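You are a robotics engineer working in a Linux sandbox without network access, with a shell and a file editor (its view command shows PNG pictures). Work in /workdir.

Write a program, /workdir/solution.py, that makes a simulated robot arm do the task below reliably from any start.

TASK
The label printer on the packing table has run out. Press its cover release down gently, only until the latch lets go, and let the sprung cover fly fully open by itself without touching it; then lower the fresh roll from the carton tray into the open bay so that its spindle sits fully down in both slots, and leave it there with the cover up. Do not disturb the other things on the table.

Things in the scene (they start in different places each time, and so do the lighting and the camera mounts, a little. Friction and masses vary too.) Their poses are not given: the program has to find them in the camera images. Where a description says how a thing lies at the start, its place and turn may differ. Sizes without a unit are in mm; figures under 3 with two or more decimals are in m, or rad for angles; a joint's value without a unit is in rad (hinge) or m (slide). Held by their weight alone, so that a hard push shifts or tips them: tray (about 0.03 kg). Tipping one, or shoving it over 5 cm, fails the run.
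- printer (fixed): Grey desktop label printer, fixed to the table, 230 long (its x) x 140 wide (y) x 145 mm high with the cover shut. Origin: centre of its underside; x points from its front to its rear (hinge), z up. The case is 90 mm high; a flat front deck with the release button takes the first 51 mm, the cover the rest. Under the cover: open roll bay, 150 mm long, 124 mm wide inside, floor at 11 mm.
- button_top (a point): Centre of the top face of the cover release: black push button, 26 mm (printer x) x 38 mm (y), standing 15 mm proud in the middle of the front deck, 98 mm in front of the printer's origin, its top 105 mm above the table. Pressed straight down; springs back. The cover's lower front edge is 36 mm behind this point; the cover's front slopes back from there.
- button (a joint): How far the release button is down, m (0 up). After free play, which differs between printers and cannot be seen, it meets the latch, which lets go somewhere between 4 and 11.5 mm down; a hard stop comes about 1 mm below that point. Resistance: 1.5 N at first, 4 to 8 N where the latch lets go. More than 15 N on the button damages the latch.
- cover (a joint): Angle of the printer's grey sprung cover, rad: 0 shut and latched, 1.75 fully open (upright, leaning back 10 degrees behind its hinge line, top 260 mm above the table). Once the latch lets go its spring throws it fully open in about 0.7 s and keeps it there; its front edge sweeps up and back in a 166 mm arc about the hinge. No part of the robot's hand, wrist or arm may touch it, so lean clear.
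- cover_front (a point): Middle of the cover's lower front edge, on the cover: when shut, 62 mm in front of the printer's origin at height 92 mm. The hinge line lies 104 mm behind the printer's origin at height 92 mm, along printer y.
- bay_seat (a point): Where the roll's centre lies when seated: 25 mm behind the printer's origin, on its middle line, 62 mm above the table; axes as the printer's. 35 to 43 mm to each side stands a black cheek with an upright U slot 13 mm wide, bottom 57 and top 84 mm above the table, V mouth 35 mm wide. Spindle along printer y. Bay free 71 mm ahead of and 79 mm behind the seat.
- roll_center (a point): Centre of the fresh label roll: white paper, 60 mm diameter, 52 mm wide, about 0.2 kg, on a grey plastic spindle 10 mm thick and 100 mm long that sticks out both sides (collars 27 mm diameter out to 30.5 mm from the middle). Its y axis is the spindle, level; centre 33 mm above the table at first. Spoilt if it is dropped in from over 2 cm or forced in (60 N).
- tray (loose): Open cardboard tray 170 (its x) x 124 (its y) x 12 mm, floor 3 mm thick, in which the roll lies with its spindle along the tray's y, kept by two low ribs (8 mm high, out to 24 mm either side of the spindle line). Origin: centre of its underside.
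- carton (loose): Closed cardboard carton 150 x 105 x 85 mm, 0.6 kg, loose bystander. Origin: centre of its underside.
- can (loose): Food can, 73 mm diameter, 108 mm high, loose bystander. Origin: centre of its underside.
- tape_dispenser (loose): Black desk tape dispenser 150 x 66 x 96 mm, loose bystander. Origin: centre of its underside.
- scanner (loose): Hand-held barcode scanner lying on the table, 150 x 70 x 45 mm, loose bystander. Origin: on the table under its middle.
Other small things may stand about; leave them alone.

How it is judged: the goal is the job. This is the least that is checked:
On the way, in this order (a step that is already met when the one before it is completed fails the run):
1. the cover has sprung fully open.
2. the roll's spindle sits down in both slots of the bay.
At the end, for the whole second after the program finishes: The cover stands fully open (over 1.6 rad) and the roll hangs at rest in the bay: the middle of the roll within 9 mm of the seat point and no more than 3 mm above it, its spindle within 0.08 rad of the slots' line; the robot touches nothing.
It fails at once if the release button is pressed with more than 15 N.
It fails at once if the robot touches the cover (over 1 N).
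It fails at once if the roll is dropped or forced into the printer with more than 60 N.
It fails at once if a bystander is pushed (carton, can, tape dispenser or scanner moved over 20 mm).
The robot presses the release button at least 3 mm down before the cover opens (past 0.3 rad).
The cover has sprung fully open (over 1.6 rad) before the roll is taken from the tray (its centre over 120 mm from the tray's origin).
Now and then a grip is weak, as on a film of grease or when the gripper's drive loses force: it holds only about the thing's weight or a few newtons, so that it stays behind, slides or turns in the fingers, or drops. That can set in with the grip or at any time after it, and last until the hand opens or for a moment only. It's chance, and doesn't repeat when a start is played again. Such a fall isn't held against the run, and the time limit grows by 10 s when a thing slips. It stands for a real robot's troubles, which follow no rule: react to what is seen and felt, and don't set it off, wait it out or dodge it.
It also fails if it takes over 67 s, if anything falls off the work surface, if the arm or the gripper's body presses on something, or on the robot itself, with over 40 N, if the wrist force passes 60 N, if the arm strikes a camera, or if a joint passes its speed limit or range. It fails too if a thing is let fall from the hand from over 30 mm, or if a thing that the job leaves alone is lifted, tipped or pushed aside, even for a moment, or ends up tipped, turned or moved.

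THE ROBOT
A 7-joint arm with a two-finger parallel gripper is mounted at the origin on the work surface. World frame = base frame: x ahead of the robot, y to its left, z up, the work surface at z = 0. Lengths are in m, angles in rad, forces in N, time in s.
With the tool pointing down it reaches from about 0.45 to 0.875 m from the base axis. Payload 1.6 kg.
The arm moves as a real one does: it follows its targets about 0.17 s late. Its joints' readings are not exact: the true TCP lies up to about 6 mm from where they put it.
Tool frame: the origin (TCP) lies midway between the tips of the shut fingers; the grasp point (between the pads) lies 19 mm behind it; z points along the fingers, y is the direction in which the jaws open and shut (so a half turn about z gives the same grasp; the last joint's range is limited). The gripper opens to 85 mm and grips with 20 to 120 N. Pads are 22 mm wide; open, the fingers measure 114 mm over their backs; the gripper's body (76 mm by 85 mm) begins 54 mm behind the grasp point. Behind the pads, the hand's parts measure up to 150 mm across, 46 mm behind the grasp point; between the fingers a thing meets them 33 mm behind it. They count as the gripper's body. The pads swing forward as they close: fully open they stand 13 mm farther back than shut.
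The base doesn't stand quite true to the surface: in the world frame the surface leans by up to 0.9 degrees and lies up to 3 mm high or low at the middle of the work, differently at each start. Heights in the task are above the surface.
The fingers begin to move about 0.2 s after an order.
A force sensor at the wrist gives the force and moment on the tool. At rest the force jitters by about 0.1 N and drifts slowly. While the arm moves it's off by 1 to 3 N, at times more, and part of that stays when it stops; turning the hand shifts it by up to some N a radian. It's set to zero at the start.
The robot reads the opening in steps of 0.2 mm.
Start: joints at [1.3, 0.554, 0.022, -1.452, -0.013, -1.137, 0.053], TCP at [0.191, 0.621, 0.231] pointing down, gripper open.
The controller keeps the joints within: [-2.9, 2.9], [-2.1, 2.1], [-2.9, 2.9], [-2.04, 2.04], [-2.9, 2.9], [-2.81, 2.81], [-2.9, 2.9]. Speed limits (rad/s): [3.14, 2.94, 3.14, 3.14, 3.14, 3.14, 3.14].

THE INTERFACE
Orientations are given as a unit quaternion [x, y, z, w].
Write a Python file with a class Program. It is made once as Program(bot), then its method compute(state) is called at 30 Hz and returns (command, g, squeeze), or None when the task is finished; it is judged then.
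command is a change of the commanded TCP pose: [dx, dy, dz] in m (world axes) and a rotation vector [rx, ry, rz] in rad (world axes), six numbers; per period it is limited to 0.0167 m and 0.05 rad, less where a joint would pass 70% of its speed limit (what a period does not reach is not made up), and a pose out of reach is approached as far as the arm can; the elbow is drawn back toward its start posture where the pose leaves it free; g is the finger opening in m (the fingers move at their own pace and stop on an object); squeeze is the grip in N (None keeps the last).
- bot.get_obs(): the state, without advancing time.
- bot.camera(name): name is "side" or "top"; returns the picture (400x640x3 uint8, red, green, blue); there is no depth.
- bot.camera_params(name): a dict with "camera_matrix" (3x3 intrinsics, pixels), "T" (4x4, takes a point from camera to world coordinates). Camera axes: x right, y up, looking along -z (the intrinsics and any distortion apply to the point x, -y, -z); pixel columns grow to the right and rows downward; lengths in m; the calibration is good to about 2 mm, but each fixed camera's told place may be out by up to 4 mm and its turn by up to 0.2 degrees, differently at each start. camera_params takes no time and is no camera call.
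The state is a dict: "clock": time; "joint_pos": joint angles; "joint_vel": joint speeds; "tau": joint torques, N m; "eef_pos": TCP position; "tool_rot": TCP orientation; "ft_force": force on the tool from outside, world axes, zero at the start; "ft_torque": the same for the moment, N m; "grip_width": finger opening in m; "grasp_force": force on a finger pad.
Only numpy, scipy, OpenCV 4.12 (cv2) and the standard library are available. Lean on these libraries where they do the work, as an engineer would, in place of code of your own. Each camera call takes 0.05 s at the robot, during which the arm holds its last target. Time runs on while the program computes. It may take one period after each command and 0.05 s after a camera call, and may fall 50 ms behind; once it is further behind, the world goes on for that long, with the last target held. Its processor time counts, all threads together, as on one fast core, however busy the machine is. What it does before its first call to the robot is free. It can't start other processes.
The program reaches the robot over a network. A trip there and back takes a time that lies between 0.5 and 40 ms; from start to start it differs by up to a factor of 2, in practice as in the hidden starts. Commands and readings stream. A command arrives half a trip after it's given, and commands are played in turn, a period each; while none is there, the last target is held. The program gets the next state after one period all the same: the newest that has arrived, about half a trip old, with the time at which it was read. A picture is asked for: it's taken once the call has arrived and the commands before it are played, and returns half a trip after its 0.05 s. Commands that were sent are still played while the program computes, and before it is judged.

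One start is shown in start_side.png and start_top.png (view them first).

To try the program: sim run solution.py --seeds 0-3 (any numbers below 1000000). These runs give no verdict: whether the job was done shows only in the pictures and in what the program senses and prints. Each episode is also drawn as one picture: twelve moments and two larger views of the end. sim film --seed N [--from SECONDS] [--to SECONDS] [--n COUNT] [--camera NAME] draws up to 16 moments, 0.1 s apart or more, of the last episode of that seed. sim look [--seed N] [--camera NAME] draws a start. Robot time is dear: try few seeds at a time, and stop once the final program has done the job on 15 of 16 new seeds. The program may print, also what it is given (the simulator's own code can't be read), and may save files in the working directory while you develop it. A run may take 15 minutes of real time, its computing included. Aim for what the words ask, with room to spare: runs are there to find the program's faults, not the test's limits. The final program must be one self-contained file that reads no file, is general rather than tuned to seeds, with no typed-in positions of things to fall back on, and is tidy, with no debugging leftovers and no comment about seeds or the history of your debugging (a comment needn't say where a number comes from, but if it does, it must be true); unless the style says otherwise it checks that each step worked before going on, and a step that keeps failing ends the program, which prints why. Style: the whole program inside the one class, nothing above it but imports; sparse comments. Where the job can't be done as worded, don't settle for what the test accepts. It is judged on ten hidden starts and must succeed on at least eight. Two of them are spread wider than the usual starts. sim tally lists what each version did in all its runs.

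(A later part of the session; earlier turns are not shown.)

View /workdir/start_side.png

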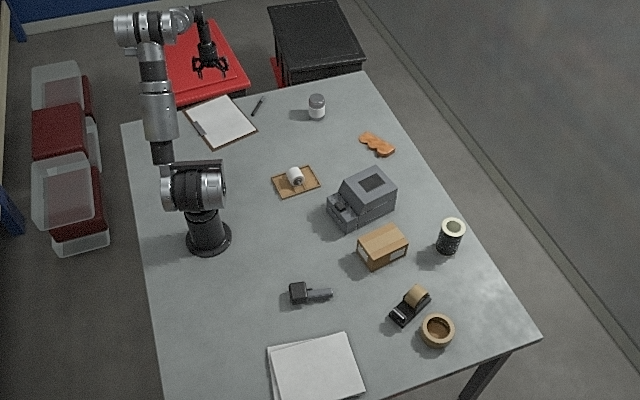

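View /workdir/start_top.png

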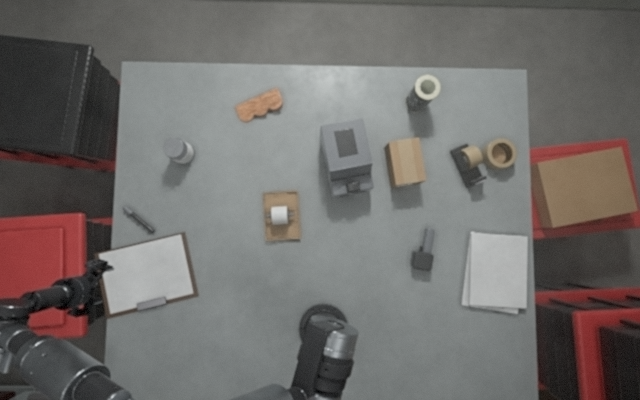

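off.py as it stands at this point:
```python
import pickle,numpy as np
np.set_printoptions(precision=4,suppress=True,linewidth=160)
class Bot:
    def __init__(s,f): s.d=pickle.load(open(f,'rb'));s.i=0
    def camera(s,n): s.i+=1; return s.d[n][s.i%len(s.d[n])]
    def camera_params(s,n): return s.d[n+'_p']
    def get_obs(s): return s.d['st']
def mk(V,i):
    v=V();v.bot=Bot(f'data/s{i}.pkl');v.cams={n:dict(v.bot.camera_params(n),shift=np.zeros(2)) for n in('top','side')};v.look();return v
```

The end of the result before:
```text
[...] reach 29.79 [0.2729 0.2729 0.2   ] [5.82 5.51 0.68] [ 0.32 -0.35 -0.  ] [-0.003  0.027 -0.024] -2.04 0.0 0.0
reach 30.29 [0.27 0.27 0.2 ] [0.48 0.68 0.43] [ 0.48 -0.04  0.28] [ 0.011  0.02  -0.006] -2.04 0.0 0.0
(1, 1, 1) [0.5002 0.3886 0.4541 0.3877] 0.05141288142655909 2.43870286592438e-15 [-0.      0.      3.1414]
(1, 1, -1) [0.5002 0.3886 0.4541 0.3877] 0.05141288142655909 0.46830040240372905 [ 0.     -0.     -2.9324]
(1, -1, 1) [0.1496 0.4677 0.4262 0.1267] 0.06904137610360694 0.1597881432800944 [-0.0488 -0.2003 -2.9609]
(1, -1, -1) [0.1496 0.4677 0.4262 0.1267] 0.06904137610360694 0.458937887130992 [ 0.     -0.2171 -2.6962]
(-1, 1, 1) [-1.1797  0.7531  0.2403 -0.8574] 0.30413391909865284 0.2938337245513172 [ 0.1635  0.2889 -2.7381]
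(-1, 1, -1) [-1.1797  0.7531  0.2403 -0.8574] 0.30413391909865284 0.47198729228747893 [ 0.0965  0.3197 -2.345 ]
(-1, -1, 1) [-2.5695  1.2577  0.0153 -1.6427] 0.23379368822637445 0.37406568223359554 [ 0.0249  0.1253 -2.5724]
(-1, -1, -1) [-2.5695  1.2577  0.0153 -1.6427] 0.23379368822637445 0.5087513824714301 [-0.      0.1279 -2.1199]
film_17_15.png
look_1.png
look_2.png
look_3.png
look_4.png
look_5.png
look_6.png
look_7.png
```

```bash
cd /workdir; cat > a2.py <<'E'
from off import *
import cv2
from scipy.spatial.transform import Rotation as Rot
L,pics=pickle.load(open('data/e1.pkl','rb'))
Q=np.array([l['joint_pos'] for l in L[::5]]);X=np.array([l['eef_pos'] for l in L[::5]])
ax=np.array([[0,0,1],[0,1,0],[0,0,1],[0,-1,0],[0,0,1],[0,-1,0],[0,0,1]]);R=Rot.identity(len(Q));A=[]
for k in range(7):
    R=R*Rot.from_rotvec(Q[:,k:k+1]*ax[k]);A.append(R.as_matrix())
A=np.concatenate(A,-1).reshape(-1,21);x=np.linalg.lstsq(A,X.ravel(),rcond=1e-8)[0];print(x.reshape(7,3),np.abs(A@x-X.ravel()).max())
cv2.imwrite('z.png',np.hstack([cv2.resize(np.clip(np.mean(pics[c],0)[y-70:y+70,x-75:x+75,::-1]*1.4,0,255).astype('u1'),None,fx=6,fy=6,interpolation=cv2.INTER_CUBIC) for c,x,y in(('top',320,135),('side',350,175))]))
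E
python3 a2.py
```

View /workdir/z.png

View /workdir/pics/film_17_15.png

```text
[[ 0.      0.0413  0.281 ]
 [-0.      0.0413  0.2558]
 [-0.     -0.0322  0.2558]
 [ 0.     -0.0322  0.2086]
 [ 0.     -0.0229  0.2086]
 [ 0.     -0.0229  0.1543]
 [-0.     -0.      0.1543]] 6.661338147750939e-16
```

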